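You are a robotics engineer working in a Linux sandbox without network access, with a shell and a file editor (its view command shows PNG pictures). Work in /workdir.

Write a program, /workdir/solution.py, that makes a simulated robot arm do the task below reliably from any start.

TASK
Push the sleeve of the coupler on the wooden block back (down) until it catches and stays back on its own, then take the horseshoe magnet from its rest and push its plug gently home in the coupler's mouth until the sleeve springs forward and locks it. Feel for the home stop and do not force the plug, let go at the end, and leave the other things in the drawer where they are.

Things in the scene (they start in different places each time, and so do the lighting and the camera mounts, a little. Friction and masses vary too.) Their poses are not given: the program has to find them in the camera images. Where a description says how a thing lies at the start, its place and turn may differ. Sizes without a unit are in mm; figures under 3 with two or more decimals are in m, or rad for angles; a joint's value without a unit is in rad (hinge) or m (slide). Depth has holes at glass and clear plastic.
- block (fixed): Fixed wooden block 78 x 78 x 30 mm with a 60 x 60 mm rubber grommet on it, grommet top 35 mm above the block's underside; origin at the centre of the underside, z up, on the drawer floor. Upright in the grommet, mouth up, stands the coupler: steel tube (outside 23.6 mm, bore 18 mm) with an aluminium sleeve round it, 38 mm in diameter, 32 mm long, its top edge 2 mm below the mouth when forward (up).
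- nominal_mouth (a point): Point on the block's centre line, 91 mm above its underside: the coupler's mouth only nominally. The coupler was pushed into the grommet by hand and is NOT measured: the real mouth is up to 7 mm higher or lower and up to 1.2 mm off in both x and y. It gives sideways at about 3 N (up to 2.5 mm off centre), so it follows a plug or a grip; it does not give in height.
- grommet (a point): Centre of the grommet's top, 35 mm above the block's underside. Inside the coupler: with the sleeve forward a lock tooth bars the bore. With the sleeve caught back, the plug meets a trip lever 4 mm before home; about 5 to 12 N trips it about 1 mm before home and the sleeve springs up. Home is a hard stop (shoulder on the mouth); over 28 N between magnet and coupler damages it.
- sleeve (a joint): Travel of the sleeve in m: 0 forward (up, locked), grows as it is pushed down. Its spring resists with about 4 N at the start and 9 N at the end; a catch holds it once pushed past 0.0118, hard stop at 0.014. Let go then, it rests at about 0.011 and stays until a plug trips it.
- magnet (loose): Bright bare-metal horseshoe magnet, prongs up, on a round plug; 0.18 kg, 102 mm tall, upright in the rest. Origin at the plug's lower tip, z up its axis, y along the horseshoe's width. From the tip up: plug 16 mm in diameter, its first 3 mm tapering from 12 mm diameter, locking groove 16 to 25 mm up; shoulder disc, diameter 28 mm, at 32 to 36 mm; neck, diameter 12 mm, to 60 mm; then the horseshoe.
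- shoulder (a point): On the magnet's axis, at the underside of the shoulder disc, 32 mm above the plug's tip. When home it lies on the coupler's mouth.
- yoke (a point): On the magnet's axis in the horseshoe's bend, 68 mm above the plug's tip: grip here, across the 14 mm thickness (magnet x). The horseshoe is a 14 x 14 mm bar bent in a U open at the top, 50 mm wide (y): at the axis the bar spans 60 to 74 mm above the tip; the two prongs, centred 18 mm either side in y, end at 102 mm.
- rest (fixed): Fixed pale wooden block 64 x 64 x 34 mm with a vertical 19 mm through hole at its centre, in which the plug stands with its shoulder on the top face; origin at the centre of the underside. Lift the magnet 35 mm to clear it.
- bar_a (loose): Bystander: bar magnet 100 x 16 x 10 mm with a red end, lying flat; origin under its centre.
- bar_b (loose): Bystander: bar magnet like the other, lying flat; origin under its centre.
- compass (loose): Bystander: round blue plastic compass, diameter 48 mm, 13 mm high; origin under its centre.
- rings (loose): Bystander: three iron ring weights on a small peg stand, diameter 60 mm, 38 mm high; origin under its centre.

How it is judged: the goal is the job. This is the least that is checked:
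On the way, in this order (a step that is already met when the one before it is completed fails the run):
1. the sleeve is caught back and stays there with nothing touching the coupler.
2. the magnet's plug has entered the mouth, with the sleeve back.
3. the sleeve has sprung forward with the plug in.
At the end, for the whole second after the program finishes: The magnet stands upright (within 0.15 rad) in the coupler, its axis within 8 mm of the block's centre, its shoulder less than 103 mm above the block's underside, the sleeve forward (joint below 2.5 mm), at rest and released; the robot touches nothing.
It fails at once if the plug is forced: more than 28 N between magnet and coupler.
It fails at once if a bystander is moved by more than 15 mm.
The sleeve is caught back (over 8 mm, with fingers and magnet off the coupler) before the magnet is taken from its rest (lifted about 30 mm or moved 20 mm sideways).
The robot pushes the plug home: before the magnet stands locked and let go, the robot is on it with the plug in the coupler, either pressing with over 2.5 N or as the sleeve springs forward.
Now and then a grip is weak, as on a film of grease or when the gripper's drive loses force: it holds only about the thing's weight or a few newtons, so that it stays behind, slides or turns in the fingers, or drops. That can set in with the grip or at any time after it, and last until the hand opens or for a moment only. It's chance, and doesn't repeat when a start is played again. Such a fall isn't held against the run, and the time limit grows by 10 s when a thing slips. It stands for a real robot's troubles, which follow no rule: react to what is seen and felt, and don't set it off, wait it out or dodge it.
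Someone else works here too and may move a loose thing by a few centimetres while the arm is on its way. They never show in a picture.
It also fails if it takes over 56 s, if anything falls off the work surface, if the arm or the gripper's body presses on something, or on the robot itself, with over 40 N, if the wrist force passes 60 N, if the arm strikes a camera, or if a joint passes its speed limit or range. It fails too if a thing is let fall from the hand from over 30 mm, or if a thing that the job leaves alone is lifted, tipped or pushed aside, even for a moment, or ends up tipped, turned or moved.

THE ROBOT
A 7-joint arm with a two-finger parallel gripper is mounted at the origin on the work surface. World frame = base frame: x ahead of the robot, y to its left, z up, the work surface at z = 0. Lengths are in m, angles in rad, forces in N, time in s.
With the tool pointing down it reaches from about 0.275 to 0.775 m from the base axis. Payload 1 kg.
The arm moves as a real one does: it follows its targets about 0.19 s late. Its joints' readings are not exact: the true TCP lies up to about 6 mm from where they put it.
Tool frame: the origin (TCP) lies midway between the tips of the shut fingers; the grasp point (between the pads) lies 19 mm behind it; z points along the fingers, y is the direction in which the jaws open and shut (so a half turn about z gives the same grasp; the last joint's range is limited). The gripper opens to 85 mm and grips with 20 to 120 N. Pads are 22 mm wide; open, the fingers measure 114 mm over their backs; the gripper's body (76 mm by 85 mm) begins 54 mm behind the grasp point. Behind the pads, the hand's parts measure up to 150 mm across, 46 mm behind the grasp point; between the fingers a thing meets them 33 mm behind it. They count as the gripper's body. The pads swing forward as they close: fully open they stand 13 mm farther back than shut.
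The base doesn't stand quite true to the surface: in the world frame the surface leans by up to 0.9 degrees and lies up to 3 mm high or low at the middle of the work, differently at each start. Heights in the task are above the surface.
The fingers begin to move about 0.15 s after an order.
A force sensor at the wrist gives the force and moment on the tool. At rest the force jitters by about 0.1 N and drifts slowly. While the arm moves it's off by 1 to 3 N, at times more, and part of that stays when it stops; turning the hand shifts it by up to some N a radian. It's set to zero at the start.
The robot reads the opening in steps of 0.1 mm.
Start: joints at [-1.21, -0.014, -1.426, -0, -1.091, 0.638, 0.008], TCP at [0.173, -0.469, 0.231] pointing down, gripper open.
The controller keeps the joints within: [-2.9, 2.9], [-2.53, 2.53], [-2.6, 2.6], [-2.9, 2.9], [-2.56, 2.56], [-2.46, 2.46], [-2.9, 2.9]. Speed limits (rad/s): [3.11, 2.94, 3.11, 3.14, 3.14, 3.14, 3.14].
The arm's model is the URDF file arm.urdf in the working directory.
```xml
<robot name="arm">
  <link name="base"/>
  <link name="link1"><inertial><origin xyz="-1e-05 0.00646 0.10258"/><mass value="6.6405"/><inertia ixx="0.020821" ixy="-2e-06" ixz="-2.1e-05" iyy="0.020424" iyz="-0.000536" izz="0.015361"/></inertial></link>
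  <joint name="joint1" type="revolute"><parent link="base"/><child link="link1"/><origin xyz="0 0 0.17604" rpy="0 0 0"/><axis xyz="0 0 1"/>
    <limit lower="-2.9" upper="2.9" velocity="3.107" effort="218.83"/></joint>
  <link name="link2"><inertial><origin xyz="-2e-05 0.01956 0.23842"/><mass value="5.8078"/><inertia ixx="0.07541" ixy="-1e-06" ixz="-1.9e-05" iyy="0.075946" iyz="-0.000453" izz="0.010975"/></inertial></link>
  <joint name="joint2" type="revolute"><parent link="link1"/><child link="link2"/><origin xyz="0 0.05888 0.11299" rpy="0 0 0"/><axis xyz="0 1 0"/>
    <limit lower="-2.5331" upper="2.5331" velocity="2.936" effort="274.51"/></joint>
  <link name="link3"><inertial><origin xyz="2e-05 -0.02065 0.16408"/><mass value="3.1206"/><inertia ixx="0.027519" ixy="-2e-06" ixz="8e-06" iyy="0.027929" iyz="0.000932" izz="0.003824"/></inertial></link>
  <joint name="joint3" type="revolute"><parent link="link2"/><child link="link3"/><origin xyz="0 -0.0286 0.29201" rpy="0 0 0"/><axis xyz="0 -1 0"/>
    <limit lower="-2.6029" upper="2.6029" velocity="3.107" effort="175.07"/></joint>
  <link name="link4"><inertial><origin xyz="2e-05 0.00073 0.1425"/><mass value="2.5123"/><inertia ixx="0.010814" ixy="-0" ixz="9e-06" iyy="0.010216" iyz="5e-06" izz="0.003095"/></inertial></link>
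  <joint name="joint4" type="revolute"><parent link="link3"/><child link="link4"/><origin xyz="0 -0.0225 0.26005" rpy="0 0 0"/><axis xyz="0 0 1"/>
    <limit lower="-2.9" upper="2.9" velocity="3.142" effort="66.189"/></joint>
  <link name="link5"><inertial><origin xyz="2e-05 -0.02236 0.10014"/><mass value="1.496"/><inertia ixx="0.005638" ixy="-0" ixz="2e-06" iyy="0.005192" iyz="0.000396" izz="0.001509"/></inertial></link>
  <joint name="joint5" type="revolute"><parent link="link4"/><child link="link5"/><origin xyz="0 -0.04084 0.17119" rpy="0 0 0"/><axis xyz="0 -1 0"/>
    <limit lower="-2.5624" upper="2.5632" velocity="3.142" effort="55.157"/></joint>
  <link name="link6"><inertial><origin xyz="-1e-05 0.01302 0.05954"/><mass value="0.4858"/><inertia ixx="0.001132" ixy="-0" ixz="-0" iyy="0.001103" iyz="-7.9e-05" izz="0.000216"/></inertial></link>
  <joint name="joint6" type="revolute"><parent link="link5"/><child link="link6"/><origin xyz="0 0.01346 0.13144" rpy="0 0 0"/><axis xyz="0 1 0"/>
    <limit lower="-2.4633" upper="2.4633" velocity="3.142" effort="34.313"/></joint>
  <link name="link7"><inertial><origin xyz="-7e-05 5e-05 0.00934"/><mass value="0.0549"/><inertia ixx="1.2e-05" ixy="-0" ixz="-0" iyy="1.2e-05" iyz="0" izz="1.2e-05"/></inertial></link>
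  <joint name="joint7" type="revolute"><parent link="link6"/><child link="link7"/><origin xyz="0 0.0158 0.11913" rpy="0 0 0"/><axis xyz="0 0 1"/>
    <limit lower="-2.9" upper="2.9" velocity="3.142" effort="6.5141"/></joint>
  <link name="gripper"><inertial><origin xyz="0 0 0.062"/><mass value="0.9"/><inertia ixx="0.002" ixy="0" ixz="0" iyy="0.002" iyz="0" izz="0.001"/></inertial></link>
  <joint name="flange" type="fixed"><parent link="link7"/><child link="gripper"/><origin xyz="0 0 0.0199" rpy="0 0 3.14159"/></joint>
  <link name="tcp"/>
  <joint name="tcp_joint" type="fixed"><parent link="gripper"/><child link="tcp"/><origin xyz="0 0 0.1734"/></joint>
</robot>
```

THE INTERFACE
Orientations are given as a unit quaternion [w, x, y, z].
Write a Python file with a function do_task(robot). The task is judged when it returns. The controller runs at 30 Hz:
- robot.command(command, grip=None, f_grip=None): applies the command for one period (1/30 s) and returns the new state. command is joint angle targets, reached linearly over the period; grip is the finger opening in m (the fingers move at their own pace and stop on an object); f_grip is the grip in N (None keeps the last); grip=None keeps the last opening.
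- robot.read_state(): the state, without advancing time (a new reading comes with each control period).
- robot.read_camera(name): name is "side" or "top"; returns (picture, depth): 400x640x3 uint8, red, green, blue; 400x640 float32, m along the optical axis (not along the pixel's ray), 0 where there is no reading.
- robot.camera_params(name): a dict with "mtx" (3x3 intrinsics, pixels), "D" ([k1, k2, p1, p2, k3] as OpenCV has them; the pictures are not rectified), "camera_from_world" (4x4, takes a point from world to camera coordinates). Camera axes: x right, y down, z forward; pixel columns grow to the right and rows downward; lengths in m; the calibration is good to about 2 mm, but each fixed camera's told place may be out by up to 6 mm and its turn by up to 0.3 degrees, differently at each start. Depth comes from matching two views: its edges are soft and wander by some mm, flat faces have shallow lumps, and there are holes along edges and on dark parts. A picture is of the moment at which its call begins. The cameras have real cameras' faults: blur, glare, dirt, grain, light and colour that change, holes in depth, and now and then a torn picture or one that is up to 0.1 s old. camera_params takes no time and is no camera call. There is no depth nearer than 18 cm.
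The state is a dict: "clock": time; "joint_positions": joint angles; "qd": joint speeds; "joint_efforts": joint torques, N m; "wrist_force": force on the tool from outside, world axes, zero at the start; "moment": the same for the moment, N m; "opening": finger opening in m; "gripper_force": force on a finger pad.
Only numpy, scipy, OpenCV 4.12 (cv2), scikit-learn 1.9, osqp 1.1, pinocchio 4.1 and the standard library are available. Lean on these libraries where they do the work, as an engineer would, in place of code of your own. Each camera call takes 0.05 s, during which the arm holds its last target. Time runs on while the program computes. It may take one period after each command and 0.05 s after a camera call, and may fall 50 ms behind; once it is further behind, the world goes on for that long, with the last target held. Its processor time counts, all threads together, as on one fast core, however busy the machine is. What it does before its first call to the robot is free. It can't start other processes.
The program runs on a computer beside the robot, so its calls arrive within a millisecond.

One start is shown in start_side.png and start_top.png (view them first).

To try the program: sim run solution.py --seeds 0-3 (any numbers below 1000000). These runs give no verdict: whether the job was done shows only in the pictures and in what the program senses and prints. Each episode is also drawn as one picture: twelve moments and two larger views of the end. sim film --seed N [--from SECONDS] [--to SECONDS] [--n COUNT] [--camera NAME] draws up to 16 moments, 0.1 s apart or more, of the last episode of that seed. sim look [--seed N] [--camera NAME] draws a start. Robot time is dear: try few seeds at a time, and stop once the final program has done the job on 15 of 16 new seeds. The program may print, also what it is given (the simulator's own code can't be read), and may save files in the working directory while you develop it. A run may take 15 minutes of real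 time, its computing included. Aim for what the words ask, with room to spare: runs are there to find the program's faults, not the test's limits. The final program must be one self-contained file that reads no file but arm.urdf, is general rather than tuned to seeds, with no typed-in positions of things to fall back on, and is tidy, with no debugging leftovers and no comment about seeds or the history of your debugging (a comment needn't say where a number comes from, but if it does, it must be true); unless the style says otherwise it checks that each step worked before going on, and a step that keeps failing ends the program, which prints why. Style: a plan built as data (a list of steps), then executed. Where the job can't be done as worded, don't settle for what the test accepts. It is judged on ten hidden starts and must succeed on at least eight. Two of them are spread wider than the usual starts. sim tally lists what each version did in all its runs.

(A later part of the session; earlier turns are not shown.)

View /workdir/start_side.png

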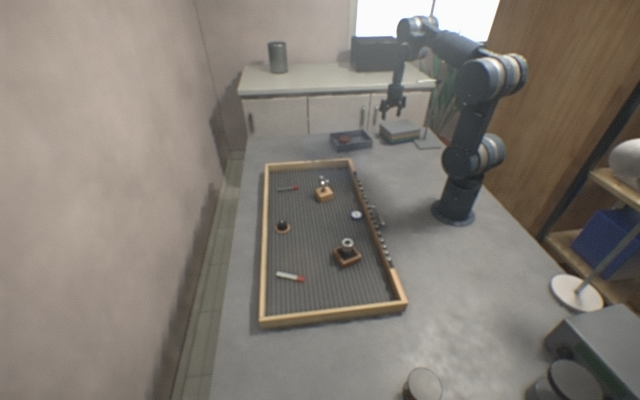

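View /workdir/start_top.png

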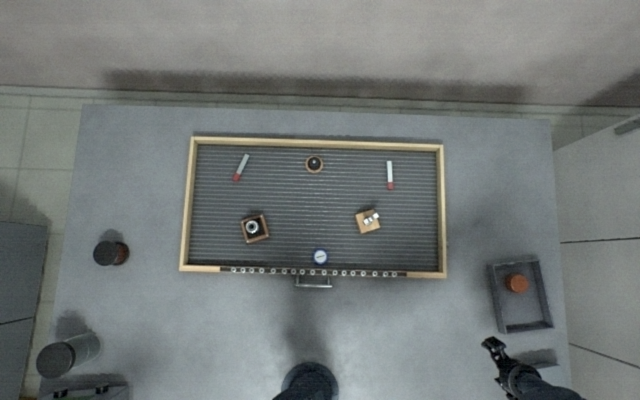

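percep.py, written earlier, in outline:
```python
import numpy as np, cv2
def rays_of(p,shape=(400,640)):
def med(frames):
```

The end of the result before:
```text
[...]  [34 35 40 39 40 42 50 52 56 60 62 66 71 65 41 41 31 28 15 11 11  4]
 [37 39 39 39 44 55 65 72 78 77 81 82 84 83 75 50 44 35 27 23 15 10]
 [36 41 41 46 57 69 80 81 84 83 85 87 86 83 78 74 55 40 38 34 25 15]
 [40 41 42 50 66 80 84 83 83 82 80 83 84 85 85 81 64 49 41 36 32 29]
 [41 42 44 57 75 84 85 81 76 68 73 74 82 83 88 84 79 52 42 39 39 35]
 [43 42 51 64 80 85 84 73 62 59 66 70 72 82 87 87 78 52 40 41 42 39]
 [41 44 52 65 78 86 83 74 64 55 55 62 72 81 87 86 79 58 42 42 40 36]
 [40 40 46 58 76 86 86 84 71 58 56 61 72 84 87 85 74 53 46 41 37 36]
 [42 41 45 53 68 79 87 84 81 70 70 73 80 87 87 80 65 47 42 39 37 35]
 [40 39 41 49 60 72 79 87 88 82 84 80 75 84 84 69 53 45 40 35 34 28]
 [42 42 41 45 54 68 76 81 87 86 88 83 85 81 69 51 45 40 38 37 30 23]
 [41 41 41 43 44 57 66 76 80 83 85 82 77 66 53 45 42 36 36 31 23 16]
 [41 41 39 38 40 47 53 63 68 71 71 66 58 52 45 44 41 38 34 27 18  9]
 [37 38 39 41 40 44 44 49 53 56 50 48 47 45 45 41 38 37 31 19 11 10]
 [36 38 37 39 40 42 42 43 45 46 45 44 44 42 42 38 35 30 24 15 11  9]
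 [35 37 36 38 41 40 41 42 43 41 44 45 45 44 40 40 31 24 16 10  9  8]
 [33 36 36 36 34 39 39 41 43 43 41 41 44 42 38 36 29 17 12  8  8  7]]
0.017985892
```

```bash
cd /workdir; cat > lib.py <<'E'
import numpy as np, cv2, pinocchio as pin, pickle
from percep import *
DT=1/30
class Arm:
    def __init__(s,robot):
        s.m=pin.buildModelFromUrdf('arm.urdf'); s.d=s.m.createData(); s.f=s.m.getFrameId('tcp')
        s.r=robot; s.s=robot.read_state(); s.q=np.array(s.s['joint_positions']); s.q0=s.q.copy()
        T=s.fk(s.q); s.p=T.translation.copy(); s.yaw=np.arctan2(T.rotation[1,1],T.rotation[0,1]); s.g=.085; s.fg=20
        s.log=[]; s.tag=''
    def fk(s,q):
        pin.framesForwardKinematics(s.m,s.d,q); return s.d.oMf[s.f].copy()
    def rot(s,yaw):
        y=np.array([np.cos(yaw),np.sin(yaw),0]); z=np.array([0,0,-1.]); return np.c_[np.cross(y,z),y,z]
    def ik(s,p,yaw,q):
        R=s.rot(yaw); q=q.copy(); k=[0,1,2,3,4,6]
        for _ in range(20):
            T=s.fk(q); e=np.r_[p-T.translation,pin.log3(R@T.rotation.T)]
            if abs(e).max()<1e-6: break
            J=pin.computeFrameJacobian(s.m,s.d,q,s.f,pin.LOCAL_WORLD_ALIGNED)[:,k]
            q[k]+=np.linalg.solve(J.T@J+1e-6*np.eye(6),J.T@e)
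        return q
    def step(s):
        s.q=s.ik(s.p,s.yaw,s.q); s.s=s.r.command(s.q,s.g,s.fg)
        s.pos=s.fk(np.array(s.s['joint_positions'])).translation; s.F=np.array(s.s['wrist_force'])
        s.log.append((s.tag,s.s['clock'],s.p.copy(),s.pos.copy(),s.F,np.array(s.s['moment']),s.g,s.s['opening'],s.s['gripper_force'],s.yaw))
    def move(s,p,yaw,T):
        p0,y0=s.p.copy(),s.yaw; n=int(T*30)
        for i in range(1,n+1):
            u=i/n; u=u**3*(10-15*u+6*u*u); s.p=p0+(np.array(p)-p0)*u; s.yaw=y0+(yaw-y0)*u; s.step()
    def wait(s,T):
        for _ in range(int(T*30)): s.step()
def look(robot):
    r,o=rays_of(robot.camera_params('top')); dep=med([robot.read_camera('top')[1] for _ in range(5)]); P=o+r*dep[...,None]
    m=(dep>0)&(P[...,0]>.33)&(P[...,0]<.66)&(abs(P[...,1])<.33)&(abs(P[...,2])<.025)
    c=plane(P[m]); H=P[...,2]-(P[...,0]*c[0]+P[...,1]*c[1]+c[2])
    m=(dep>0)&(H>.068)&(H<.13)&(abs(P[...,1])<.4)&(P[...,0]>.3)
    n,l=cv2.connectedComponents(m.astype(np.uint8)); out={}
    for i in range(1,n):
        k=l==i
        if k.sum()<40: continue
        Q=P[k]; top=np.percentile(H[k],90); kk=H[k]>top-.012
        e,v=np.linalg.eigh(np.cov(Q[kk,:2].T))
        out['mag' if e[1]/e[0]>4 else 'cpl']=(Q[kk].mean(0).astype(float),np.arctan2(v[1,1],v[0,1]))
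    return out
E
cat > e1.py <<'E'
import sys; sys.path.insert(0,'/workdir')
from lib import *
def centre(a,w,tag):
    a.tag=tag; a.wait(.4); F0=np.mean([l[4] for l in a.log[-5:]],0)
    ax=np.array([np.cos(a.yaw),np.sin(a.yaw),0])
    for i in range(130):
        f=(a.F-F0)@ax
        if abs(f)<1.5: a.g=max(a.g-.025*DT,w-.004)
        a.p=a.p+ax*np.clip(f*.002,-.008,.008)*DT*(abs(f)>.5)
        a.step()
def do_task(robot):
    a=Arm(robot); o=look(robot); print(o,a.yaw,a.s['clock'])
    c=o['cpl'][0]
    try:
        y=a.yaw+np.arctan2(c[1],c[0])+1.21
        a.tag='go'; a.move(c+[0,0,.06],y+.78,2.5); a.g=.075; a.move(c+[0,0,-.02],a.yaw,1)
        centre(a,.038,'c1'); a.g=.07; a.tag='rot'; a.wait(.5); a.move(a.p,a.yaw-np.pi/2,1.5)
        centre(a,.038,'c2'); a.g=.055; a.tag='rot'; a.wait(.5); a.move(a.p,a.yaw+np.pi/2,1.5)
        centre(a,.038,'c3'); a.g=.05; a.tag='up'; a.wait(.5); a.move(a.p+[0,0,.035],a.yaw,.8)
        a.g=.028; a.wait(.8); F0=a.F.copy(); a.tag='push'
        for i in range(200):
            if a.F[2]-F0[2]>14: break
            a.p[2]-=.008*DT; a.step()
        a.tag='hold'; a.wait(.6); a.tag='rise'
        for i in range(60):
            a.p[2]+=.008*DT; a.step()
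        a.move(a.p+[0,0,.06],a.yaw,1)
    finally:
        pickle.dump(a.log,open('data/log.pkl','wb'))
E
cat > show.py <<'E'
import pickle,sys,numpy as np
L=pickle.load(open(sys.argv[1],'rb')); t0,t1,st=float(sys.argv[2]),float(sys.argv[3]),int(sys.argv[4])
f=lambda v,k,fmt:' '.join(fmt%(x*k) for x in v)
for l in [l for l in L if t0<=l[1]<=t1][::st]:
    c,s=np.cos(l[9]),np.sin(l[9]); 
    print('%-6s %5.2f|'%l[:2],f(l[2],1e3,'%6.1f'),'|',f(l[3]-l[2],1e3,'%5.2f'),'|',f(l[4],1,'%5.1f'),'|',f(l[5],1,'%5.2f'),'| %4.1f %4.1f %4.1f y%.2f'%(l[6]*1e3,l[7]*1e3,l[8],l[9]))
E
sim run e1.py --seeds 0; python3 show.py data/log.pkl 0 40 4; ls pics
```

```text
seed 0: ran (32.48 s)
  peaks (forces smoothed over 0.04 s; joint_speed as a share of its limit): {'wrist_N': 33.7, 'joint_speed': 0.57}
  printed:
    {'mag': (array([0.60175705, 0.16374274, 0.1086762 ]), np.float64(2.194237800297612)), 'cpl': (array([ 0.58037412, -0.22553448,  0.08359422]), np.float64(1.894857977744585))} -2.78879862357246 0.0
seed 0 drawn, picture: /workdir/pics/film_7_0.png
1 run
go      0.28|  172.7 -468.9  230.7 | -0.01  0.01 -0.01 |   0.1  -0.2   0.1 | -0.00  0.01 -0.00 | 85.0 85.4  0.0 y-2.79
go      0.42|  173.8 -468.2  230.5 | -1.09 -0.64  0.23 |  -0.2  -0.0  -0.1 | -0.00 -0.00  0.00 | 85.0 85.1  0.0 y-2.78
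go      0.55|  178.5 -465.4  229.4 | -5.66 -3.29  1.07 |  -0.4  -0.2  -0.1 | -0.01  0.02  0.00 | 85.0 84.9  0.0 y-2.77
go      0.68|  188.8 -459.3  227.3 | -12.26 -7.23  1.78 |  -1.1   0.1  -0.1 | -0.00  0.04  0.00 | 85.0 84.9  0.0 y-2.72
go      0.82|  205.5 -449.3  223.7 | -19.94 -11.85  3.71 |  -1.3  -0.1   0.3 |  0.00  0.03  0.01 | 85.0 84.9  0.0 y-2.66
go      0.95|  228.8 -435.4  218.7 | -28.21 -17.01  5.97 |  -1.3  -0.8  -0.3 | -0.01  0.05  0.00 | 85.0 84.9  0.0 y-2.57
go      1.08|  258.2 -417.8  212.4 | -36.48 -22.07  7.89 |  -1.5   0.5   0.2 | -0.01  0.06 -0.00 | 85.0 84.9  0.0 y-2.45
go      1.22|  292.8 -397.2  205.0 | -43.87 -26.59  9.52 |  -0.7   0.2  -0.7 | -0.02  0.06 -0.00 | 85.0 84.9  0.0 y-2.31
go      1.35|  331.1 -374.3  196.8 | -49.53 -30.17 11.76 |  -2.4   0.3  -1.6 | -0.02  0.08  0.01 | 85.0 84.9  0.0 y-2.16
go      1.48|  371.4 -350.2  188.2 | -52.71 -32.84 15.72 |  -2.3  -0.1   0.9 | -0.02  0.10  0.01 | 85.0 84.9  0.0 y-2.00
go      1.62|  412.0 -326.0  179.6 | -55.72 -31.72 12.99 |  -3.2   0.2   0.2 | -0.01  0.09  0.02 | 85.0 84.9  0.0 y-1.84
go      1.75|  451.0 -302.8  171.2 | -55.20 -30.53 11.79 |  -3.4   0.1  -0.8 | -0.02  0.13  0.03 | 85.0 84.9  0.0 y-1.68
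go      1.88|  486.6 -281.5  163.6 | -51.51 -28.50 11.57 |  -3.2  -1.4  -0.5 | -0.04  0.12  0.03 | 85.0 84.9  0.0 y-1.54
go      2.02|  517.4 -263.1  157.0 | -45.88 -24.91 10.44 |  -4.0  -1.5  -0.0 | -0.04  0.14  0.04 | 85.0 84.9  0.0 y-1.42
go      2.15|  542.4 -248.2  151.7 | -38.49 -20.27  8.85 |  -4.6  -1.2  -0.6 | -0.05  0.14  0.04 | 85.0 84.9  0.0 y-1.32
go      2.28|  560.7 -237.3  147.8 | -29.90 -14.99  7.01 |  -3.7  -1.3   0.1 | -0.06  0.13  0.04 | 85.0 84.9  0.0 y-1.25
go      2.42|  572.5 -230.2  145.3 | -20.97 -9.55  5.05 |  -4.2  -2.5  -0.3 | -0.08  0.14  0.04 | 85.0 84.9  0.0 y-1.20
go      2.55|  578.5 -226.6  144.0 | -12.12 -5.04  3.31 |  -4.4  -2.8  -0.3 | -0.09  0.14  0.04 | 85.0 84.9  0.0 y-1.18
go      2.68|  580.3 -225.6  143.6 | -4.65 -2.41  1.77 |  -4.5  -3.0  -0.6 | -0.10  0.14  0.05 | 85.0 84.9  0.0 y-1.17
go      2.82|  580.4 -225.5  143.4 | -0.92 -1.04  0.86 |  -4.4  -3.2  -0.3 | -0.11  0.15  0.05 | 75.0 84.9  0.0 y-1.17
go      2.95|  580.4 -225.5  139.0 | -0.09 -0.64  4.77 |  -4.5  -3.1  -0.1 | -0.12  0.16  0.04 | 75.0 79.5  0.0 y-1.17
go      3.08|  580.4 -225.5  126.8 |  0.92 -0.77 16.22 |  -4.2  -2.9   0.3 | -0.11  0.16  0.04 | 75.0 74.9  0.0 y-1.17
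go      3.22|  580.4 -225.5  108.6 |  2.37 -1.12 25.39 |  -4.6  -3.7   0.9 | -0.12  0.16  0.04 | 75.0 74.9  0.0 y-1.17
go      3.35|  580.4 -225.5   89.0 |  0.47 -0.26 26.01 |  -5.0  -3.9   0.2 | -0.12  0.18  0.05 | 75.0 74.9  0.0 y-1.17
go      3.48|  580.4 -225.5   73.3 | -0.61  0.20 21.70 |  -4.9  -2.5  -0.3 | -0.10  0.17  0.05 | 75.0 74.9  0.0 y-1.17
go      3.62|  580.4 -225.5   65.1 | -0.90  0.32 13.23 |  -4.9  -3.6  -1.2 | -0.13  0.16  0.06 | 75.0 74.9  0.0 y-1.17
go      3.75|  580.4 -225.5   63.6 | -0.85  0.32  4.43 |  -4.7  -2.9  -1.1 | -0.11  0.17  0.06 | 75.0 74.9  0.0 y-1.17
c1      3.88|  580.4 -225.5   63.6 | -0.22  0.10  1.13 |  -4.6  -3.4  -0.3 | -0.12  0.17  0.05 | 75.0 74.9  0.0 y-1.17
c1      4.02|  580.4 -225.5   63.6 |  0.46 -0.15  0.92 |  -5.1  -3.0  -0.1 | -0.10  0.17  0.05 | 75.0 74.9  0.0 y-1.17
c1      4.15|  580.4 -225.5   63.6 |  0.40 -0.13  0.63 |  -5.0  -2.9  -0.0 | -0.11  0.16  0.05 | 75.0 74.9  0.0 y-1.17
c1      4.28|  580.4 -225.5   63.6 |  0.21 -0.05  0.38 |  -4.7  -3.0  -0.3 | -0.11  0.16  0.05 | 71.7 74.9  0.0 y-1.17
c1      4.42|  580.4 -225.5   63.6 |  0.16 -0.03  0.31 |  -4.7  -2.9  -0.2 | -0.11  0.16  0.05 | 68.3 71.9  0.0 y-1.17
c1      4.55|  580.4 -225.5   63.6 |  0.12 -0.02  0.26 |  -4.7  -2.9  -0.1 | -0.11  0.16  0.05 | 65.0 68.6  0.0 y-1.17
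c1      4.68|  580.4 -225.5   63.6 |  0.10 -0.01  0.22 |  -4.9  -3.3   0.2 | -0.11  0.16  0.05 | 61.7 65.3  0.0 y-1.17
c1      4.82|  580.4 -225.5   63.6 | -0.05  0.04 -0.19 |  -4.7  -3.1  -0.3 | -0.11  0.16  0.04 | 58.3 61.9  0.0 y-1.17
c1      4.95|  580.4 -225.5   63.6 | -0.05  0.05 -0.23 |  -4.7  -3.0  -0.3 | -0.11  0.16  0.06 | 55.0 58.6  0.0 y-1.17
c1      5.08|  580.4 -225.5   63.6 | -0.07  0.05 -0.24 |  -4.7  -3.1  -0.1 | -0.11  0.16  0.05 | 51.7 55.3  0.0 y-1.17
c1      5.22|  580.4 -225.5   63.6 | -0.06  0.06 -0.24 |  -4.8  -3.2  -0.1 | -0.12  0.17  0.04 | 48.3 51.9  0.0 y-1.17
c1      5.35|  580.4 -225.5   63.6 | -0.06  0.05 -0.24 |  -4.6  -2.9   0.1 | -0.11  0.16  0.05 | 45.0 48.6  0.0 y-1.17
c1      5.48|  580.1 -224.9   63.6 |  0.30 -0.32 -0.23 |  -6.3   0.8   3.0 |  0.66  0.45  0.02 | 44.2 45.3  1.9 y-1.17
c1      5.62|  579.8 -224.2   63.6 |  0.13 -0.60 -0.96 |  -5.0  -3.2   0.1 | -0.12  0.16  0.05 | 43.3 44.1  0.0 y-1.17
c1      5.75|  579.8 -224.2   63.6 | -0.87 -0.02 -2.31 |  -4.5  -3.4  -0.3 | -0.12  0.16  0.04 | 40.0 43.6  0.0 y-1.17
c1      5.88|  579.7 -224.1   63.6 | -0.93  0.20 -2.53 |  -5.8   0.3   3.1 |  0.58  0.45  0.03 | 37.5 40.3  1.8 y-1.17
c1      6.02|  579.4 -223.3   63.6 | -0.47 -0.27 -2.37 |  -6.3  -2.2   2.5 |  0.20  0.53 -0.03 | 36.7 37.9 19.8 y-1.17
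c1      6.15|  579.5 -223.4   63.6 | -0.54 -0.16 -2.01 |  -2.2  -5.5  -5.7 | -0.31 -0.10 -0.01 | 34.2 37.8 21.0 y-1.17
c1      6.28|  579.8 -224.2   63.6 | -1.16  0.85 -1.92 |  -2.8  -5.4 -11.2 | -0.28 -0.07 -0.00 | 34.2 37.8 21.3 y-1.17
c1      6.42|  580.1 -224.9   63.6 | -1.49  1.61 -1.93 |  -2.4  -5.4 -11.0 | -0.29 -0.07 -0.01 | 34.2 37.8 21.3 y-1.17
c1      6.55|  580.4 -225.7   63.6 | -1.80  2.37 -1.91 |  -2.7  -5.4 -11.5 | -0.28 -0.03 -0.00 | 34.2 37.8 21.3 y-1.17
c1      6.68|  580.7 -226.3   63.6 | -2.06  2.96 -1.54 |  -2.3  -5.4 -33.8 | -0.26 -0.12 -0.04 | 34.2 37.7 23.9 y-1.17
c1      6.82|  580.9 -226.8   63.6 | -2.34  3.53 -1.59 |  -4.5  -4.0 -31.0 | -0.08  0.20 -0.07 | 34.0 37.7 24.3 y-1.17
c1      6.95|  581.0 -226.9   63.6 | -2.37  3.60 -1.61 |  -6.1  -1.6 -29.0 |  0.29  0.41 -0.09 | 34.0 37.7 24.5 y-1.17
c1      7.08|  580.7 -226.3   63.6 | -2.12  2.97 -1.62 |  -6.0  -0.7 -29.0 |  0.47  0.44 -0.09 | 34.0 37.7 24.5 y-1.17
c1      7.22|  580.4 -225.7   63.6 | -1.82  2.30 -1.61 |  -6.3  -0.7 -28.9 |  0.46  0.43 -0.10 | 34.0 37.7 24.5 y-1.17
c1      7.35|  580.2 -225.0   63.6 | -1.55  1.63 -1.61 |  -6.1  -0.4 -28.7 |  0.45  0.44 -0.10 | 34.0 37.7 24.5 y-1.17
c1      7.48|  579.9 -224.3   63.6 | -1.27  0.97 -1.62 |  -6.1  -0.6 -28.9 |  0.46  0.44 -0.10 | 34.0 37.7 24.5 y-1.17
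c1      7.62|  579.6 -223.7   63.6 | -0.98  0.30 -1.61 |  -6.3  -0.6 -28.7 |  0.46  0.44 -0.10 | 34.0 37.7 24.5 y-1.17
c1      7.75|  579.4 -223.2   63.6 | -0.87 -0.11 -1.72 |  -3.0  -1.8 -22.4 |  0.25 -0.12 -0.06 | 34.0 37.7 25.0 y-1.17
c1      7.88|  579.4 -223.3   63.6 | -0.91 -0.04 -1.65 |  -0.9  -2.9 -26.6 |  0.16 -0.44 -0.04 | 34.0 37.7 24.6 y-1.17
c1      8.02|  579.5 -223.5   63.6 | -1.13  0.24 -1.65 |  -0.4  -2.0 -27.1 |  0.29 -0.51 -0.03 | 34.0 37.7 24.5 y-1.17
c1      8.15|  579.6 -223.7   63.6 | -1.20  0.39 -1.65 |  -0.4  -1.7 -27.2 |  0.29 -0.51 -0.03 | 34.0 37.7 24.5 y-1.17
c1      8.28|  579.6 -223.8   63.6 | -1.25  0.53 -1.64 |  -0.5  -1.9 -27.3 |  0.28 -0.51 -0.03 | 34.0 37.7 24.5 y-1.17
c1      8.42|  579.7 -223.9   63.6 | -1.30  0.64 -1.64 |  -0.3  -1.8 -27.3 |  0.29 -0.50 -0.03 | 34.0 37.7 24.5 y-1.17
rot     8.55|  579.7 -224.0   63.6 | -1.35  0.72 -1.65 |  -0.6  -1.9 -27.3 |  0.29 -0.51 -0.03 | 70.0 37.7 24.5 y-1.17
rot     8.68|  579.7 -224.0   63.6 | -0.75  0.47 -0.94 |  -4.4  -2.9  -0.7 | -0.10  0.14  0.04 | 70.0 43.6  0.0 y-1.17
rot     8.82|  579.7 -224.0   63.6 | -0.10  0.21  0.48 |  -4.6  -2.9  -0.4 | -0.11  0.15  0.05 | 70.0 63.2  0.0 y-1.17
rot     8.95|  579.7 -224.0   63.6 | -0.07  0.20  0.60 |  -4.8  -2.9  -0.3 | -0.11  0.17  0.04 | 70.0 70.0  0.0 y-1.17
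rot     9.08|  579.7 -224.0   63.6 |  0.10  0.12  0.65 |  -4.9  -3.1  -0.4 | -0.12  0.17  0.05 | 70.0 70.0  0.0 y-1.17
rot     9.22|  579.7 -224.0   63.6 |  0.10  0.13  0.64 |  -4.8  -3.4  -0.2 | -0.12  0.16  0.05 | 70.0 70.0  0.0 y-1.22
rot     9.35|  579.7 -224.0   63.6 |  0.30  0.04  0.86 |  -4.1  -3.0  -0.3 | -0.10  0.15  0.04 | 70.0 70.0  0.0 y-1.32
rot     9.48|  579.7 -224.0   63.6 |  0.45 -0.01  1.02 |  -4.4  -2.9  -0.1 | -0.10  0.15  0.04 | 70.0 70.0  0.0 y-1.50
rot     9.62|  579.7 -224.0   63.6 |  0.46 -0.01  1.02 |  -3.6  -2.3   0.1 | -0.09  0.16  0.04 | 70.0 70.0  0.0 y-1.73
rot     9.75|  579.7 -224.0   63.6 |  0.45 -0.01  1.02 |  -4.2  -2.0  -0.2 | -0.07  0.14  0.04 | 70.0 70.0  0.0 y-1.99
rot     9.88|  579.7 -224.0   63.6 |  0.45  0.00  1.02 |  -3.8  -1.2  -0.3 | -0.04  0.13  0.02 | 70.0 70.0  0.0 y-2.24
rot    10.02|  579.7 -224.0   63.6 |  0.46 -0.01  1.04 |  -3.2   0.4  -0.9 | -0.01  0.11  0.02 | 70.0 70.0  0.0 y-2.46
rot    10.15|  579.7 -224.0   63.6 |  0.46 -0.00  1.02 |  -1.5   0.7  -0.5 | -0.00  0.06  0.01 | 70.0 70.0  0.0 y-2.62
rot    10.28|  579.7 -224.0   63.6 |  0.45 -0.01  1.03 |  -1.1  -0.2  -0.3 | -0.01  0.04  0.00 | 70.0 70.0  0.0 y-2.71
rot    10.42|  579.7 -224.0   63.6 |  0.46 -0.00  1.03 |  -0.7   0.4   0.2 |  0.00  0.03 -0.00 | 70.0 70.0  0.0 y-2.74
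c2     10.55|  579.7 -224.0   63.6 |  0.46  0.00  1.03 |  -0.4   0.4  -0.0 |  0.01  0.03  0.00 | 70.0 70.0  0.0 y-2.74
c2     10.68|  579.7 -224.0   63.6 |  0.45  0.00  1.02 |  -0.0   0.2   0.1 |  0.00  0.02 -0.00 | 70.0 70.0  0.0 y-2.74
c2     10.82|  579.7 -224.0   63.6 |  0.46 -0.01  1.03 |  -0.4   0.2   0.1 |  0.00  0.02  0.00 | 70.0 70.0  0.0 y-2.74
c2     10.95|  579.7 -224.0   63.6 |  0.45 -0.01  1.02 |  -0.3   0.3   0.1 |  0.01  0.02  0.01 | 68.3 70.0  0.0 y-2.74
c2     11.08|  579.7 -224.0   63.6 |  0.45 -0.01  1.03 |  -0.3   0.1  -0.1 |  0.01  0.01  0.00 | 65.0 68.6  0.0 y-2.74
c2     11.22|  579.7 -224.0   63.6 |  0.44 -0.01  1.02 |  -0.5   0.4  -0.3 |  0.00  0.01  0.00 | 61.7 65.3  0.0 y-2.74
c2     11.35|  579.7 -224.0   63.6 |  0.46 -0.01  1.03 |  -0.4   0.2  -0.0 |  0.00  0.02 -0.00 | 58.3 61.9  0.0 y-2.74
c2     11.48|  579.7 -224.0   63.6 |  0.46 -0.01  1.02 |  -0.4   0.3  -0.1 |  0.01  0.02 -0.00 | 55.0 58.6  0.0 y-2.74
c2     11.62|  579.7 -224.0   63.6 |  0.45  0.00  1.02 |  -0.5   0.2  -0.1 |  0.00  0.01  0.01 | 51.7 55.3  0.0 y-2.74
c2     11.75|  579.7 -224.0   63.6 |  0.46 -0.00  1.03 |  -0.3   0.1   0.1 |  0.01  0.02  0.01 | 48.3 51.9  0.0 y-2.74
c2     11.88|  579.7 -224.0   63.6 |  0.45 -0.01  1.02 |  -0.5   0.2   0.0 |  0.01  0.02  0.01 | 45.0 48.6  0.0 y-2.74
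c2     12.02|  579.6 -224.1   63.6 |  0.33  0.12  0.51 |  -4.7  -0.1   3.0 | -0.08  0.83 -0.04 | 42.5 45.3  1.8 y-2.74
c2     12.15|  578.6 -224.5   63.6 |  1.27  0.52  0.42 |  -4.0  -0.8   3.7 | -0.19  0.80 -0.03 | 42.5 42.6  2.0 y-2.74
c2     12.28|  577.7 -224.9   63.6 |  2.18  0.85  0.40 |  -3.4   0.1   2.5 | -0.06  0.63 -0.03 | 42.5 42.6  1.5 y-2.74
c2     12.42|  577.4 -225.0   63.6 |  2.33  0.30 -0.08 |  -0.6   0.3  -0.1 |  0.00  0.01  0.00 | 40.8 42.5  0.0 y-2.74
c2     12.55|  577.4 -225.0   63.6 |  0.22  0.37 -2.16 |  -0.2   0.4  -0.1 |  0.01  0.01  0.01 | 37.5 41.1  0.0 y-2.74
c2     12.68|  577.9 -224.8   63.6 | -0.43  0.09 -1.93 |   3.4   1.3  -6.9 |  0.10 -0.54 -0.08 | 35.8 37.9 16.2 y-2.74
c2     12.82|  578.9 -224.4   63.6 | -1.53 -0.28 -1.85 |   4.0   1.3  -9.7 |  0.12 -0.59 -0.09 | 35.8 37.8 22.6 y-2.74
c2     12.95|  579.9 -223.9   63.6 | -2.51 -0.70 -1.85 |   3.8   1.4  -9.6 |  0.12 -0.60 -0.09 | 35.8 37.8 22.6 y-2.74
c2     13.08|  580.8 -223.5   63.6 | -3.44 -1.10 -1.67 |   3.6   1.6 -20.7 |  0.15 -0.50 -0.09 | 35.8 37.8 22.5 y-2.74
c2     13.22|  581.7 -223.2   63.6 | -4.50 -1.25 -1.54 |   0.3  -2.1 -27.8 | -0.46 -0.01 -0.07 | 35.8 37.7 24.1 y-2.74
c2     13.35|  581.3 -223.3   63.6 | -4.01 -0.97 -1.56 |  -2.7  -1.6 -26.0 | -0.36  0.45 -0.04 | 34.2 37.7 24.2 y-2.74
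c2     13.48|  580.6 -223.6   63.6 | -3.25 -0.60 -1.55 |  -3.0  -1.2 -26.1 | -0.32  0.47 -0.04 | 34.2 37.7 24.2 y-2.74
c2     13.62|  579.9 -223.9   63.6 | -2.55 -0.30 -1.56 |  -2.9  -1.3 -26.0 | -0.32  0.47 -0.04 | 34.2 37.7 24.2 y-2.74
c2     13.75|  579.2 -224.2   63.6 | -1.84  0.01 -1.55 |  -3.2  -1.4 -26.0 | -0.32  0.47 -0.04 | 34.2 37.7 24.2 y-2.74
c2     13.88|  578.5 -224.5   63.6 | -1.13  0.30 -1.56 |  -2.8  -1.4 -26.2 | -0.31  0.47 -0.05 | 34.2 37.7 24.2 y-2.74
c2     14.02|  577.9 -224.8   63.6 | -0.59  0.58 -1.67 |   0.0  -2.4 -18.9 | -0.50 -0.04 -0.06 | 34.0 37.7 24.8 y-2.74
c2     14.15|  577.8 -224.8   63.6 | -0.61  0.62 -1.59 |   1.2  -2.1 -24.4 | -0.52 -0.24 -0.09 | 34.0 37.7 24.5 y-2.74
c2     14.28|  578.1 -224.7   63.6 | -1.26  0.65 -1.55 |   2.3  -0.4 -26.6 | -0.18 -0.42 -0.09 | 34.0 37.7 24.3 y-2.74
c2     14.42|  578.7 -224.4   63.6 | -1.85  0.41 -1.55 |   2.4  -0.1 -26.6 | -0.17 -0.42 -0.10 | 34.0 37.7 24.3 y-2.74
c2     14.55|  579.3 -224.2   63.6 | -2.42  0.16 -1.55 |   2.3  -0.3 -26.7 | -0.17 -0.42 -0.10 | 34.0 37.7 24.3 y-2.74
c2     14.68|  579.9 -223.9   63.6 | -3.02 -0.08 -1.55 |   2.3  -0.3 -26.9 | -0.17 -0.42 -0.09 | 34.0 37.7 24.3 y-2.74
c2     14.82|  580.5 -223.7   63.6 | -3.59 -0.32 -1.55 |   2.4  -0.4 -26.9 | -0.16 -0.42 -0.10 | 34.0 37.7 24.3 y-2.74
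c2     14.95|  581.0 -223.4   63.6 | -4.16 -0.58 -1.53 |   1.7  -0.2 -28.4 | -0.13 -0.32 -0.10 | 34.0 37.7 24.2 y-2.74
c2     15.08|  581.2 -223.4   63.6 | -4.28 -0.66 -1.44 |  -0.7   0.9 -34.1 |  0.01  0.09 -0.07 | 34.0 37.7 24.0 y-2.74
c2     15.22|  581.0 -223.5   63.6 | -3.97 -0.54 -1.47 |  -3.3  -0.7 -31.8 | -0.20  0.55 -0.07 | 34.0 37.7 24.2 y-2.74
rot    15.35|  581.0 -223.5   63.6 | -3.97 -0.54 -1.46 |  -3.4  -0.8 -31.5 | -0.20  0.54 -0.07 | 55.0 37.7 24.2 y-2.74
rot    15.48|  581.0 -223.5   63.6 | -0.78 -1.50  1.92 |  -1.4   0.4  -0.5 |  0.02  0.06  0.01 | 55.0 53.3  0.0 y-2.74
rot    15.62|  581.0 -223.5   63.6 |  1.44 -1.48  4.07 |   0.3  -0.2   0.3 | -0.01 -0.01 -0.01 | 55.0 54.9  0.0 y-2.74
rot    15.75|  581.0 -223.5   63.6 |  1.41 -0.87  3.43 |   0.2   0.0  -0.3 |  0.01  0.01  0.00 | 55.0 54.9  0.0 y-2.74
rot    15.88|  581.0 -223.5   63.6 |  0.97 -0.47  1.85 |  -0.2   0.3  -0.2 |  0.01  0.03  0.00 | 55.0 54.9  0.0 y-2.72
rot    16.02|  581.0 -223.5   63.6 |  0.68 -0.28  0.92 |  -0.6   0.3  -0.1 |  0.01  0.02  0.00 | 55.0 54.9  0.0 y-2.65
rot    16.15|  581.0 -223.5   63.6 |  0.61 -0.23  0.68 |  -0.5   0.2  -0.5 |  0.00  0.03 -0.01 | 55.0 54.9  0.0 y-2.51
rot    16.28|  581.0 -223.5   63.6 |  0.61 -0.23  0.68 |  -1.3   0.0  -0.4 |  0.01  0.05  0.01 | 55.0 54.9  0.0 y-2.30
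rot    16.42|  581.0 -223.5   63.6 |  0.61 -0.23  0.68 |  -2.2  -0.6  -0.0 |  0.00  0.07  0.00 | 55.0 54.9  0.0 y-2.05
rot    16.55|  581.0 -223.5   63.6 |  0.61 -0.23  0.68 |  -2.9   0.2  -0.2 | -0.00  0.09  0.02 | 55.0 54.9  0.0 y-1.79
rot    16.68|  581.0 -223.5   63.6 |  0.61 -0.23  0.69 |  -4.2  -0.6  -0.1 | -0.03  0.13  0.02 | 55.0 54.9  0.0 y-1.55
rot    16.82|  581.0 -223.5   63.6 |  0.62 -0.22  0.68 |  -3.7  -1.3   0.2 | -0.06  0.14  0.02 | 55.0 54.9  0.0 y-1.36
rot    16.95|  581.0 -223.5   63.6 |  0.62 -0.23  0.69 |  -4.5  -2.8  -0.4 | -0.09  0.16  0.04 | 55.0 54.9  0.0 y-1.24
rot    17.08|  581.0 -223.5   63.6 |  0.60 -0.22  0.68 |  -4.5  -2.7   0.8 | -0.08  0.16  0.05 | 55.0 54.9  0.0 y-1.18
rot    17.22|  581.0 -223.5   63.6 |  0.62 -0.23  0.69 |  -4.7  -3.0  -0.4 | -0.11  0.17  0.05 | 55.0 54.9  0.0 y-1.17
c3     17.35|  581.0 -223.5   63.6 |  0.61 -0.22  0.68 |  -4.6  -3.4  -0.4 | -0.12  0.16  0.04 | 55.0 54.9  0.0 y-1.17
c3     17.48|  581.0 -223.5   63.6 |  0.61 -0.23  0.68 |  -4.8  -3.6  -0.6 | -0.14  0.16  0.05 | 55.0 54.9  0.0 y-1.17
c3     17.62|  581.0 -223.5   63.6 |  0.61 -0.23  0.68 |  -4.8  -3.7  -0.6 | -0.13  0.17  0.05 | 55.0 54.9  0.0 y-1.17
c3     17.75|  581.0 -223.5   63.6 |  0.60 -0.23  0.68 |  -4.9  -3.7  -0.6 | -0.14  0.17  0.05 | 51.7 54.9  0.0 y-1.17
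c3     17.88|  581.0 -223.5   63.6 |  0.53 -0.19  0.42 |  -4.9  -3.5  -0.6 | -0.13  0.17  0.05 | 48.3 51.9  0.0 y-1.17
c3     18.02|  581.0 -223.5   63.6 |  0.46 -0.17  0.23 |  -5.0  -3.5  -0.6 | -0.13  0.17  0.05 | 45.0 48.6  0.0 y-1.17
c3     18.15|  581.0 -223.5   63.6 |  0.47 -0.17  0.23 |  -4.6  -3.6  -0.4 | -0.13  0.17  0.05 | 41.7 45.3  0.0 y-1.17
c3     18.28|  580.9 -223.3   63.6 |  0.54 -0.22  0.25 |  -5.6   0.2   2.5 |  0.62  0.42  0.02 | 39.2 42.1  1.9 y-1.17
c3     18.42|  580.5 -222.3   63.6 |  1.13 -0.75  0.26 |  -5.8  -0.4   3.1 |  0.52  0.43  0.02 | 39.2 39.2  1.7 y-1.17
c3     18.55|  580.3 -221.9   63.6 |  0.65 -0.78 -0.62 |  -4.4  -3.9   1.0 | -0.28  0.06  0.05 | 37.5 39.2  0.5 y-1.17
c3     18.68|  580.5 -222.4   63.6 | -0.62  0.09 -1.79 |  -3.5  -5.8   3.4 | -0.56 -0.19  0.02 | 36.7 38.1 16.8 y-1.17
c3     18.82|  580.7 -222.9   63.6 | -0.93  0.65 -1.92 |  -2.4  -4.7   3.2 | -0.43 -0.29  0.03 | 36.7 37.9 19.7 y-1.17
c3     18.95|  580.9 -223.4   63.6 | -1.14  1.15 -1.91 |  -2.4  -4.9   3.2 | -0.44 -0.29  0.03 | 36.7 37.9 19.7 y-1.17
c3     19.08|  581.2 -223.9   63.6 | -1.36  1.69 -1.91 |  -2.5  -4.9   3.3 | -0.44 -0.28  0.03 | 36.7 37.9 19.7 y-1.17
c3     19.22|  581.4 -224.4   63.6 | -1.58  2.21 -1.90 |  -2.8  -4.6   2.7 | -0.41 -0.21  0.03 | 36.7 37.9 19.7 y-1.17
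c3     19.35|  581.3 -224.3   63.6 | -0.99  1.86 -1.10 |  -8.8  -4.3  -4.7 | -0.29  0.83  0.01 | 35.0 37.9 20.6 y-1.17
c3     19.48|  581.2 -224.1   63.6 | -0.98  1.61 -0.99 |  -6.0  -0.9 -11.4 |  0.28  0.28  0.00 | 34.0 37.8 21.2 y-1.17
c3     19.62|  580.9 -223.3   63.6 | -0.64  0.67 -0.89 |  -4.9   0.7 -17.2 |  0.57  0.12 -0.01 | 34.0 37.8 22.0 y-1.17
c3     19.75|  580.5 -222.3   63.6 | -0.24 -0.33 -0.88 |  -5.1   0.6 -17.4 |  0.56  0.14 -0.00 | 34.0 37.8 22.0 y-1.17
c3     19.88|  580.0 -221.3   63.6 |  0.18 -1.31 -0.89 |  -5.1   0.8 -17.1 |  0.56  0.14 -0.00 | 34.0 37.8 22.0 y-1.17
c3     20.02|  579.6 -220.3   63.6 |  0.53 -2.27 -0.81 |  -2.4  -0.8 -22.0 |  0.31 -0.33  0.05 | 34.0 37.8 22.5 y-1.17
c3     20.15|  579.6 -220.2   63.6 | -0.03 -2.15 -0.78 |  -0.2  -2.3 -23.3 |  0.13 -0.63  0.09 | 34.0 37.8 22.7 y-1.17
c3     20.28|  579.6 -220.3   63.6 | -0.96 -1.48 -0.74 |  -3.2  -6.0 -25.3 | -0.53 -0.19  0.10 | 34.0 37.8 22.9 y-1.17
c3     20.42|  579.9 -221.1   63.6 | -1.44 -0.63 -0.74 |  -3.4  -6.3 -25.4 | -0.61 -0.12  0.10 | 34.0 37.8 22.9 y-1.17
c3     20.55|  580.2 -221.8   63.6 | -1.75  0.10 -0.74 |  -3.4  -6.3 -25.5 | -0.61 -0.11  0.10 | 34.0 37.8 22.9 y-1.17
c3     20.68|  580.5 -222.5   63.6 | -2.05  0.81 -0.74 |  -3.3  -6.5 -25.3 | -0.60 -0.13  0.10 | 34.0 37.8 22.9 y-1.17
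c3     20.82|  580.9 -223.3   63.6 | -2.37  1.57 -0.74 |  -3.2  -6.3 -25.4 | -0.61 -0.12  0.10 | 34.0 37.8 22.9 y-1.17
c3     20.95|  581.1 -223.9   63.6 | -2.59  2.20 -0.64 |  -5.7  -5.2 -31.3 | -0.45  0.29  0.07 | 34.0 37.7 23.6 y-1.17
c3     21.08|  581.2 -224.0   63.6 | -2.60  2.31 -0.65 |  -8.0  -4.6 -30.2 | -0.30  0.66  0.05 | 34.0 37.7 24.0 y-1.17
c3     21.22|  581.1 -223.8   63.6 | -2.50  2.08 -0.66 |  -8.6  -4.0 -29.7 | -0.22  0.80  0.04 | 34.0 37.7 24.0 y-1.17
c3     21.35|  581.0 -223.5   63.6 | -2.35  1.73 -0.66 |  -8.8  -4.0 -30.0 | -0.22  0.79  0.04 | 34.0 37.7 24.0 y-1.17
c3     21.48|  580.8 -223.1   63.6 | -2.22  1.40 -0.67 |  -8.7  -3.9 -29.8 | -0.23  0.79  0.04 | 34.0 37.7 24.0 y-1.17
c3     21.62|  580.7 -222.8   63.6 | -2.06  1.05 -0.66 |  -8.8  -3.8 -29.9 | -0.22  0.78  0.04 | 34.0 37.7 24.0 y-1.17
c3     21.75|  580.5 -222.4   63.6 | -1.91  0.69 -0.66 |  -8.9  -3.5 -30.0 | -0.22  0.78  0.04 | 34.0 37.7 24.0 y-1.17
c3     21.88|  580.4 -222.1   63.6 | -1.76  0.34 -0.66 |  -8.8  -3.9 -29.6 | -0.23  0.78  0.03 | 34.0 37.7 24.0 y-1.17
up     22.02|  580.3 -221.9   63.6 | -1.69  0.16 -0.66 |  -8.7  -3.9 -29.9 | -0.22  0.78  0.04 | 50.0 37.7 24.0 y-1.17
up     22.15|  580.3 -221.9   63.6 | -0.76 -0.17  0.15 |  -4.5  -3.2  -0.6 | -0.12  0.14  0.05 | 50.0 43.6  0.0 y-1.17
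up     22.28|  580.3 -221.9   63.6 | -0.15 -0.39  0.86 |  -4.4  -3.1  -0.2 | -0.11  0.16  0.05 | 50.0 50.0  0.0 y-1.17
up     22.42|  580.3 -221.9   63.6 |  0.14 -0.51  1.18 |  -4.6  -3.0  -0.3 | -0.10  0.16  0.04 | 50.0 50.0  0.0 y-1.17
up     22.55|  580.3 -221.9   64.2 |  0.37 -0.59  0.87 |  -4.6  -3.0  -0.5 | -0.11  0.16  0.05 | 50.0 50.0  0.0 y-1.17
up     22.68|  580.3 -221.9   68.9 |  0.76 -0.74 -3.46 |  -4.6  -3.1  -0.5 | -0.11  0.16  0.05 | 50.0 50.0  0.0 y-1.17
up     22.82|  580.3 -221.9   78.4 |  0.59 -0.66 -10.62 |  -4.3  -2.4  -0.6 | -0.10  0.16  0.05 | 50.0 50.0  0.0 y-1.17
up     22.95|  580.3 -221.9   89.0 | -0.49 -0.26 -15.39 |  -5.0  -2.9  -0.4 | -0.11  0.16  0.05 | 50.0 50.0  0.0 y-1.17
up     23.08|  580.3 -221.9   96.3 |  0.11 -0.29 -11.92 |  -4.9  -3.2   0.2 | -0.12  0.15  0.04 | 50.0 50.0  0.0 y-1.17
up     23.22|  580.3 -221.9   98.6 |  0.90 -0.37 -4.59 |  -5.0  -2.7   0.4 | -0.10  0.17  0.05 | 50.0 50.0  0.0 y-1.17
up     23.35|  580.3 -221.9   98.6 |  0.66 -0.26 -0.77 |  -4.5  -2.8  -0.0 | -0.10  0.16  0.05 | 28.0 50.0  0.0 y-1.17
up     23.48|  580.3 -221.9   98.6 | -0.09  0.02 -0.55 |  -4.6  -2.9  -0.3 | -0.10  0.17  0.05 | 28.0 39.2  0.0 y-1.17
up     23.62|  580.3 -221.9   98.6 | -0.36  0.12 -0.60 |  -4.8  -3.1  -0.2 | -0.12  0.17  0.05 | 28.0 27.9  0.0 y-1.17
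up     23.75|  580.3 -221.9   98.6 | -0.15  0.05 -0.30 |  -5.0  -3.0  -0.2 | -0.11  0.16  0.04 | 28.0 27.9  0.0 y-1.17
up     23.88|  580.3 -221.9   98.6 |  0.01 -0.01 -0.11 |  -4.7  -3.1  -0.3 | -0.12  0.16  0.05 | 28.0 27.9  0.0 y-1.17
up     24.02|  580.3 -221.9   98.6 |  0.01 -0.01 -0.11 |  -4.8  -3.0  -0.4 | -0.11  0.16  0.05 | 28.0 27.9  0.0 y-1.17
push   24.15|  580.3 -221.9   97.8 |  0.01 -0.02  0.70 |  -4.6  -3.2  -0.0 | -0.11  0.16  0.05 | 28.0 27.9  0.0 y-1.17
push   24.28|  580.3 -221.9   96.7 |  0.01 -0.01  1.76 |  -4.6  -3.0  -0.3 | -0.11  0.16  0.04 | 28.0 27.9  0.0 y-1.17
push   24.42|  580.3 -221.9   95.7 |  0.01 -0.02  2.82 |  -4.7  -3.1  -0.2 | -0.11  0.16  0.05 | 28.0 27.9  0.0 y-1.17
push   24.55|  580.3 -221.9   94.6 |  1.36 -0.52  4.13 |  -4.5  -2.9  -0.2 | -0.10  0.16  0.04 | 28.0 27.9  0.0 y-1.17
push   24.68|  580.3 -221.9   93.5 |  1.18 -0.45  3.71 |  -5.1  -2.5   0.0 | -0.10  0.18  0.05 | 28.0 27.9  0.0 y-1.17
push   24.82|  580.3 -221.9   92.5 |  0.47 -0.19  2.85 |  -5.2  -2.8  -0.3 | -0.10  0.18  0.05 | 28.0 27.9  0.0 y-1.17
push   24.95|  580.3 -221.9   91.4 |  0.43 -0.17  2.84 |  -4.8  -3.0  -0.2 | -0.10  0.18  0.05 | 28.0 27.9  0.0 y-1.17
push   25.08|  580.3 -221.9   90.3 |  0.48 -0.20  3.01 |  -4.9  -2.8  -0.5 | -0.11  0.17  0.05 | 28.0 27.9  0.0 y-1.17
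push   25.22|  580.3 -221.9   89.3 |  0.52 -0.20  3.19 |  -4.7  -3.2  -0.1 | -0.11  0.17  0.05 | 28.0 27.9  0.0 y-1.17
push   25.35|  580.3 -221.9   88.2 |  0.59 -0.23  3.43 |  -5.1  -3.1  -0.2 | -0.10  0.17  0.05 | 28.0 27.9  0.0 y-1.17
push   25.48|  580.3 -221.9   87.1 |  0.46 -0.18  2.89 |  -4.7  -3.0   0.1 | -0.11  0.17  0.05 | 28.0 27.9  0.0 y-1.17
push   25.62|  580.3 -221.9   86.1 |  0.12 -0.05  1.93 |  -4.5  -3.3  -0.1 | -0.11  0.16  0.05 | 28.0 27.9  0.0 y-1.17
push   25.75|  580.3 -221.9   85.0 |  0.06 -0.03  1.76 |  -6.7  -3.0   4.0 |  0.03  0.42  0.05 | 28.0 27.9  1.8 y-1.17
push   25.88|  580.3 -221.9   83.9 |  0.13 -0.05  1.97 |  -5.2  -2.1   4.2 |  0.08  0.47  0.07 | 28.0 27.9  2.0 y-1.17
push   26.02|  580.3 -221.9   82.9 |  0.11 -0.04  1.76 |  -6.2  -2.1   4.5 |  0.15  0.36  0.05 | 28.0 27.9  2.0 y-1.17
push   26.15|  580.3 -221.9   81.8 |  0.08 -0.04  1.65 |  -6.3  -3.3   5.1 |  0.01  0.53  0.07 | 28.0 27.9  2.4 y-1.17
push   26.28|  580.3 -221.9   80.7 |  0.10 -0.04  1.61 |  -4.8  -1.7   4.9 |  0.14  0.36  0.06 | 28.0 27.9  2.5 y-1.17
push   26.42|  580.3 -221.9   79.7 |  0.08 -0.03  1.61 |  -7.2  -2.8   5.3 |  0.13  0.45  0.05 | 28.0 27.9  2.7 y-1.17
push   26.55|  580.3 -221.9   78.6 |  0.10 -0.05  1.68 |  -6.0  -3.0   5.7 |  0.06  0.58  0.08 | 28.0 27.9  3.0 y-1.17
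push   26.68|  580.3 -221.9   77.5 |  0.19 -0.07  1.75 |  -5.9  -2.1   5.6 |  0.19  0.35  0.05 | 28.0 27.9  3.0 y-1.17
push   26.82|  580.3 -221.9   76.5 |  0.23 -0.10  1.82 |  -6.0  -2.8   6.5 |  0.07  0.56  0.07 | 28.0 27.9  3.2 y-1.17
push   26.95|  580.3 -221.9   75.4 |  0.32 -0.13  1.91 |  -7.4  -3.3   6.8 |  0.07  0.46  0.05 | 28.0 27.9  3.6 y-1.17
push   27.08|  580.3 -221.9   74.3 |  0.39 -0.15  1.98 |  -4.7  -2.5   6.4 |  0.19  0.34  0.05 | 28.0 27.9  3.4 y-1.17
push   27.22|  580.3 -221.9   73.3 |  0.42 -0.17  2.05 |  -4.9  -1.8   6.4 |  0.20  0.48  0.07 | 28.0 27.9  3.2 y-1.17
push   27.35|  580.3 -221.9   72.2 |  0.46 -0.18  2.07 |  -5.8  -2.0   7.2 |  0.13  0.52  0.07 | 28.0 27.9  3.7 y-1.17
push   27.48|  580.3 -221.9   71.1 |  0.52 -0.20  2.15 |  -6.5  -2.0   8.3 |  0.09  0.53  0.06 | 28.0 27.9  4.0 y-1.17
hold   27.62|  580.3 -221.9   70.3 |  0.83 -0.32  2.49 |  -8.0  -2.0  16.1 |  0.38  0.81  0.07 | 28.0 27.9  8.1 y-1.17
hold   27.75|  580.3 -221.9   70.3 |  1.37 -0.55  2.43 |  -8.5  -3.6  18.8 |  0.07  1.01  0.10 | 28.0 27.9  9.5 y-1.17
hold   27.88|  580.3 -221.9   70.3 |  1.56 -0.63  2.42 |  -8.7  -3.6  19.2 |  0.03  1.05  0.11 | 28.0 27.9  9.8 y-1.17
hold   28.02|  580.3 -221.9   70.3 |  1.60 -0.65  2.41 |  -9.0  -3.8  19.4 | -0.02  1.09  0.10 | 28.0 27.9  9.9 y-1.17
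hold   28.15|  580.3 -221.9   70.3 |  1.61 -0.65  2.40 |  -8.8  -4.1  19.4 | -0.02  1.08  0.11 | 28.0 27.9  9.9 y-1.17
rise   28.28|  580.3 -221.9   71.1 |  1.62 -0.66  1.62 |  -9.2  -3.9  19.8 | -0.03  1.09  0.11 | 28.0 27.9  9.9 y-1.17
rise   28.42|  580.3 -221.9   72.2 |  1.62 -0.65  0.55 |  -9.2  -3.8  19.8 | -0.03  1.09  0.11 | 28.0 27.9  9.9 y-1.17
rise   28.55|  580.3 -221.9   73.3 |  1.61 -0.65 -0.53 |  -8.8  -3.9  19.5 | -0.02  1.09  0.10 | 28.0 27.9  9.9 y-1.17
rise   28.68|  580.3 -221.9   74.3 |  1.56 -0.63 -1.60 |  -7.5  -4.4  19.5 | -0.11  0.79  0.09 | 28.0 27.9  9.9 y-1.17
rise   28.82|  580.3 -221.9   75.4 |  1.45 -0.58 -2.67 |  -4.2  -5.4  19.4 | -0.30  0.17  0.05 | 28.0 27.9  9.8 y-1.17
rise   28.95|  580.3 -221.9   76.5 |  1.14 -0.45 -3.58 |  -2.1  -4.7  13.0 | -0.28 -0.25  0.02 | 28.0 27.9  6.6 y-1.17
rise   29.08|  580.3 -221.9   77.5 |  0.47 -0.16 -4.53 |  -0.6  -2.3   8.0 |  0.15 -0.59 -0.02 | 28.0 27.9  4.0 y-1.17
rise   29.22|  580.3 -221.9   78.6 |  0.04  0.01 -5.19 |  -0.5  -2.6   7.3 |  0.15 -0.58 -0.02 | 28.0 27.9  3.9 y-1.17
rise   29.35|  580.3 -221.9   79.7 | -0.06  0.05 -5.51 |  -0.5  -2.3   7.8 |  0.14 -0.58 -0.01 | 28.0 27.9  3.8 y-1.17
rise   29.48|  580.3 -221.9   80.7 | -0.19  0.10 -5.87 |  -0.4  -2.4   7.1 |  0.13 -0.59 -0.01 | 28.0 27.9  3.6 y-1.17
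rise   29.62|  580.3 -221.9   81.8 | -0.32  0.14 -6.23 |  -0.9  -2.2   6.5 |  0.13 -0.59 -0.01 | 28.0 27.9  3.5 y-1.17
rise   29.75|  580.3 -221.9   82.9 | -1.35  0.50 -6.96 |  -1.7  -3.8   0.4 | -0.31 -0.37  0.05 | 28.0 27.9  1.2 y-1.17
rise   29.88|  580.3 -221.9   83.9 | -2.20  0.81 -6.66 |  -4.2  -3.1   1.3 | -0.18  0.07  0.06 | 28.0 27.9  0.6 y-1.17
rise   30.02|  580.3 -221.9   85.0 | -1.71  0.63 -5.54 |  -4.7  -2.9  -0.4 | -0.11  0.16  0.04 | 28.0 27.9  0.0 y-1.17
rise   30.15|  580.3 -221.9   86.1 | -0.81  0.30 -3.52 |  -4.8  -3.2   0.3 | -0.10  0.15  0.04 | 28.0 27.9  0.0 y-1.17
rise   30.28|  580.3 -221.9   86.8 | -0.25  0.09 -1.88 |  -4.5  -2.8   0.2 | -0.10  0.16  0.04 | 28.0 27.9  0.0 y-1.17
rise   30.42|  580.3 -221.9   91.5 | -0.23  0.08 -5.19 |  -4.2  -3.2  -0.3 | -0.12  0.16  0.05 | 28.0 27.9  0.0 y-1.17
rise   30.55|  580.3 -221.9  102.0 | -0.68  0.25 -12.37 |  -4.6  -3.6  -0.5 | -0.11  0.16  0.05 | 28.0 27.9  0.0 y-1.17
rise   30.68|  580.3 -221.9  116.3 | -0.54  0.20 -17.83 |  -5.0  -3.1   0.1 | -0.10  0.17  0.05 | 28.0 27.9  0.0 y-1.17
rise   30.82|  580.3 -221.9  130.6 |  0.08 -0.05 -18.60 |  -4.6  -3.3   0.2 | -0.10  0.16  0.05 | 28.0 27.9  0.0 y-1.17
rise   30.95|  580.3 -221.9  141.1 |  0.62 -0.24 -14.64 |  -5.0  -3.2   0.7 | -0.10  0.17  0.05 | 28.0 27.9  0.0 y-1.17
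rise   31.08|  580.3 -221.9  145.8 |  0.84 -0.33 -7.83 |  -4.7  -3.2   0.3 | -0.11  0.17  0.05 | 28.0 27.9  0.0 y-1.17
film_7_0.png
v_side.png
v_top.png
```

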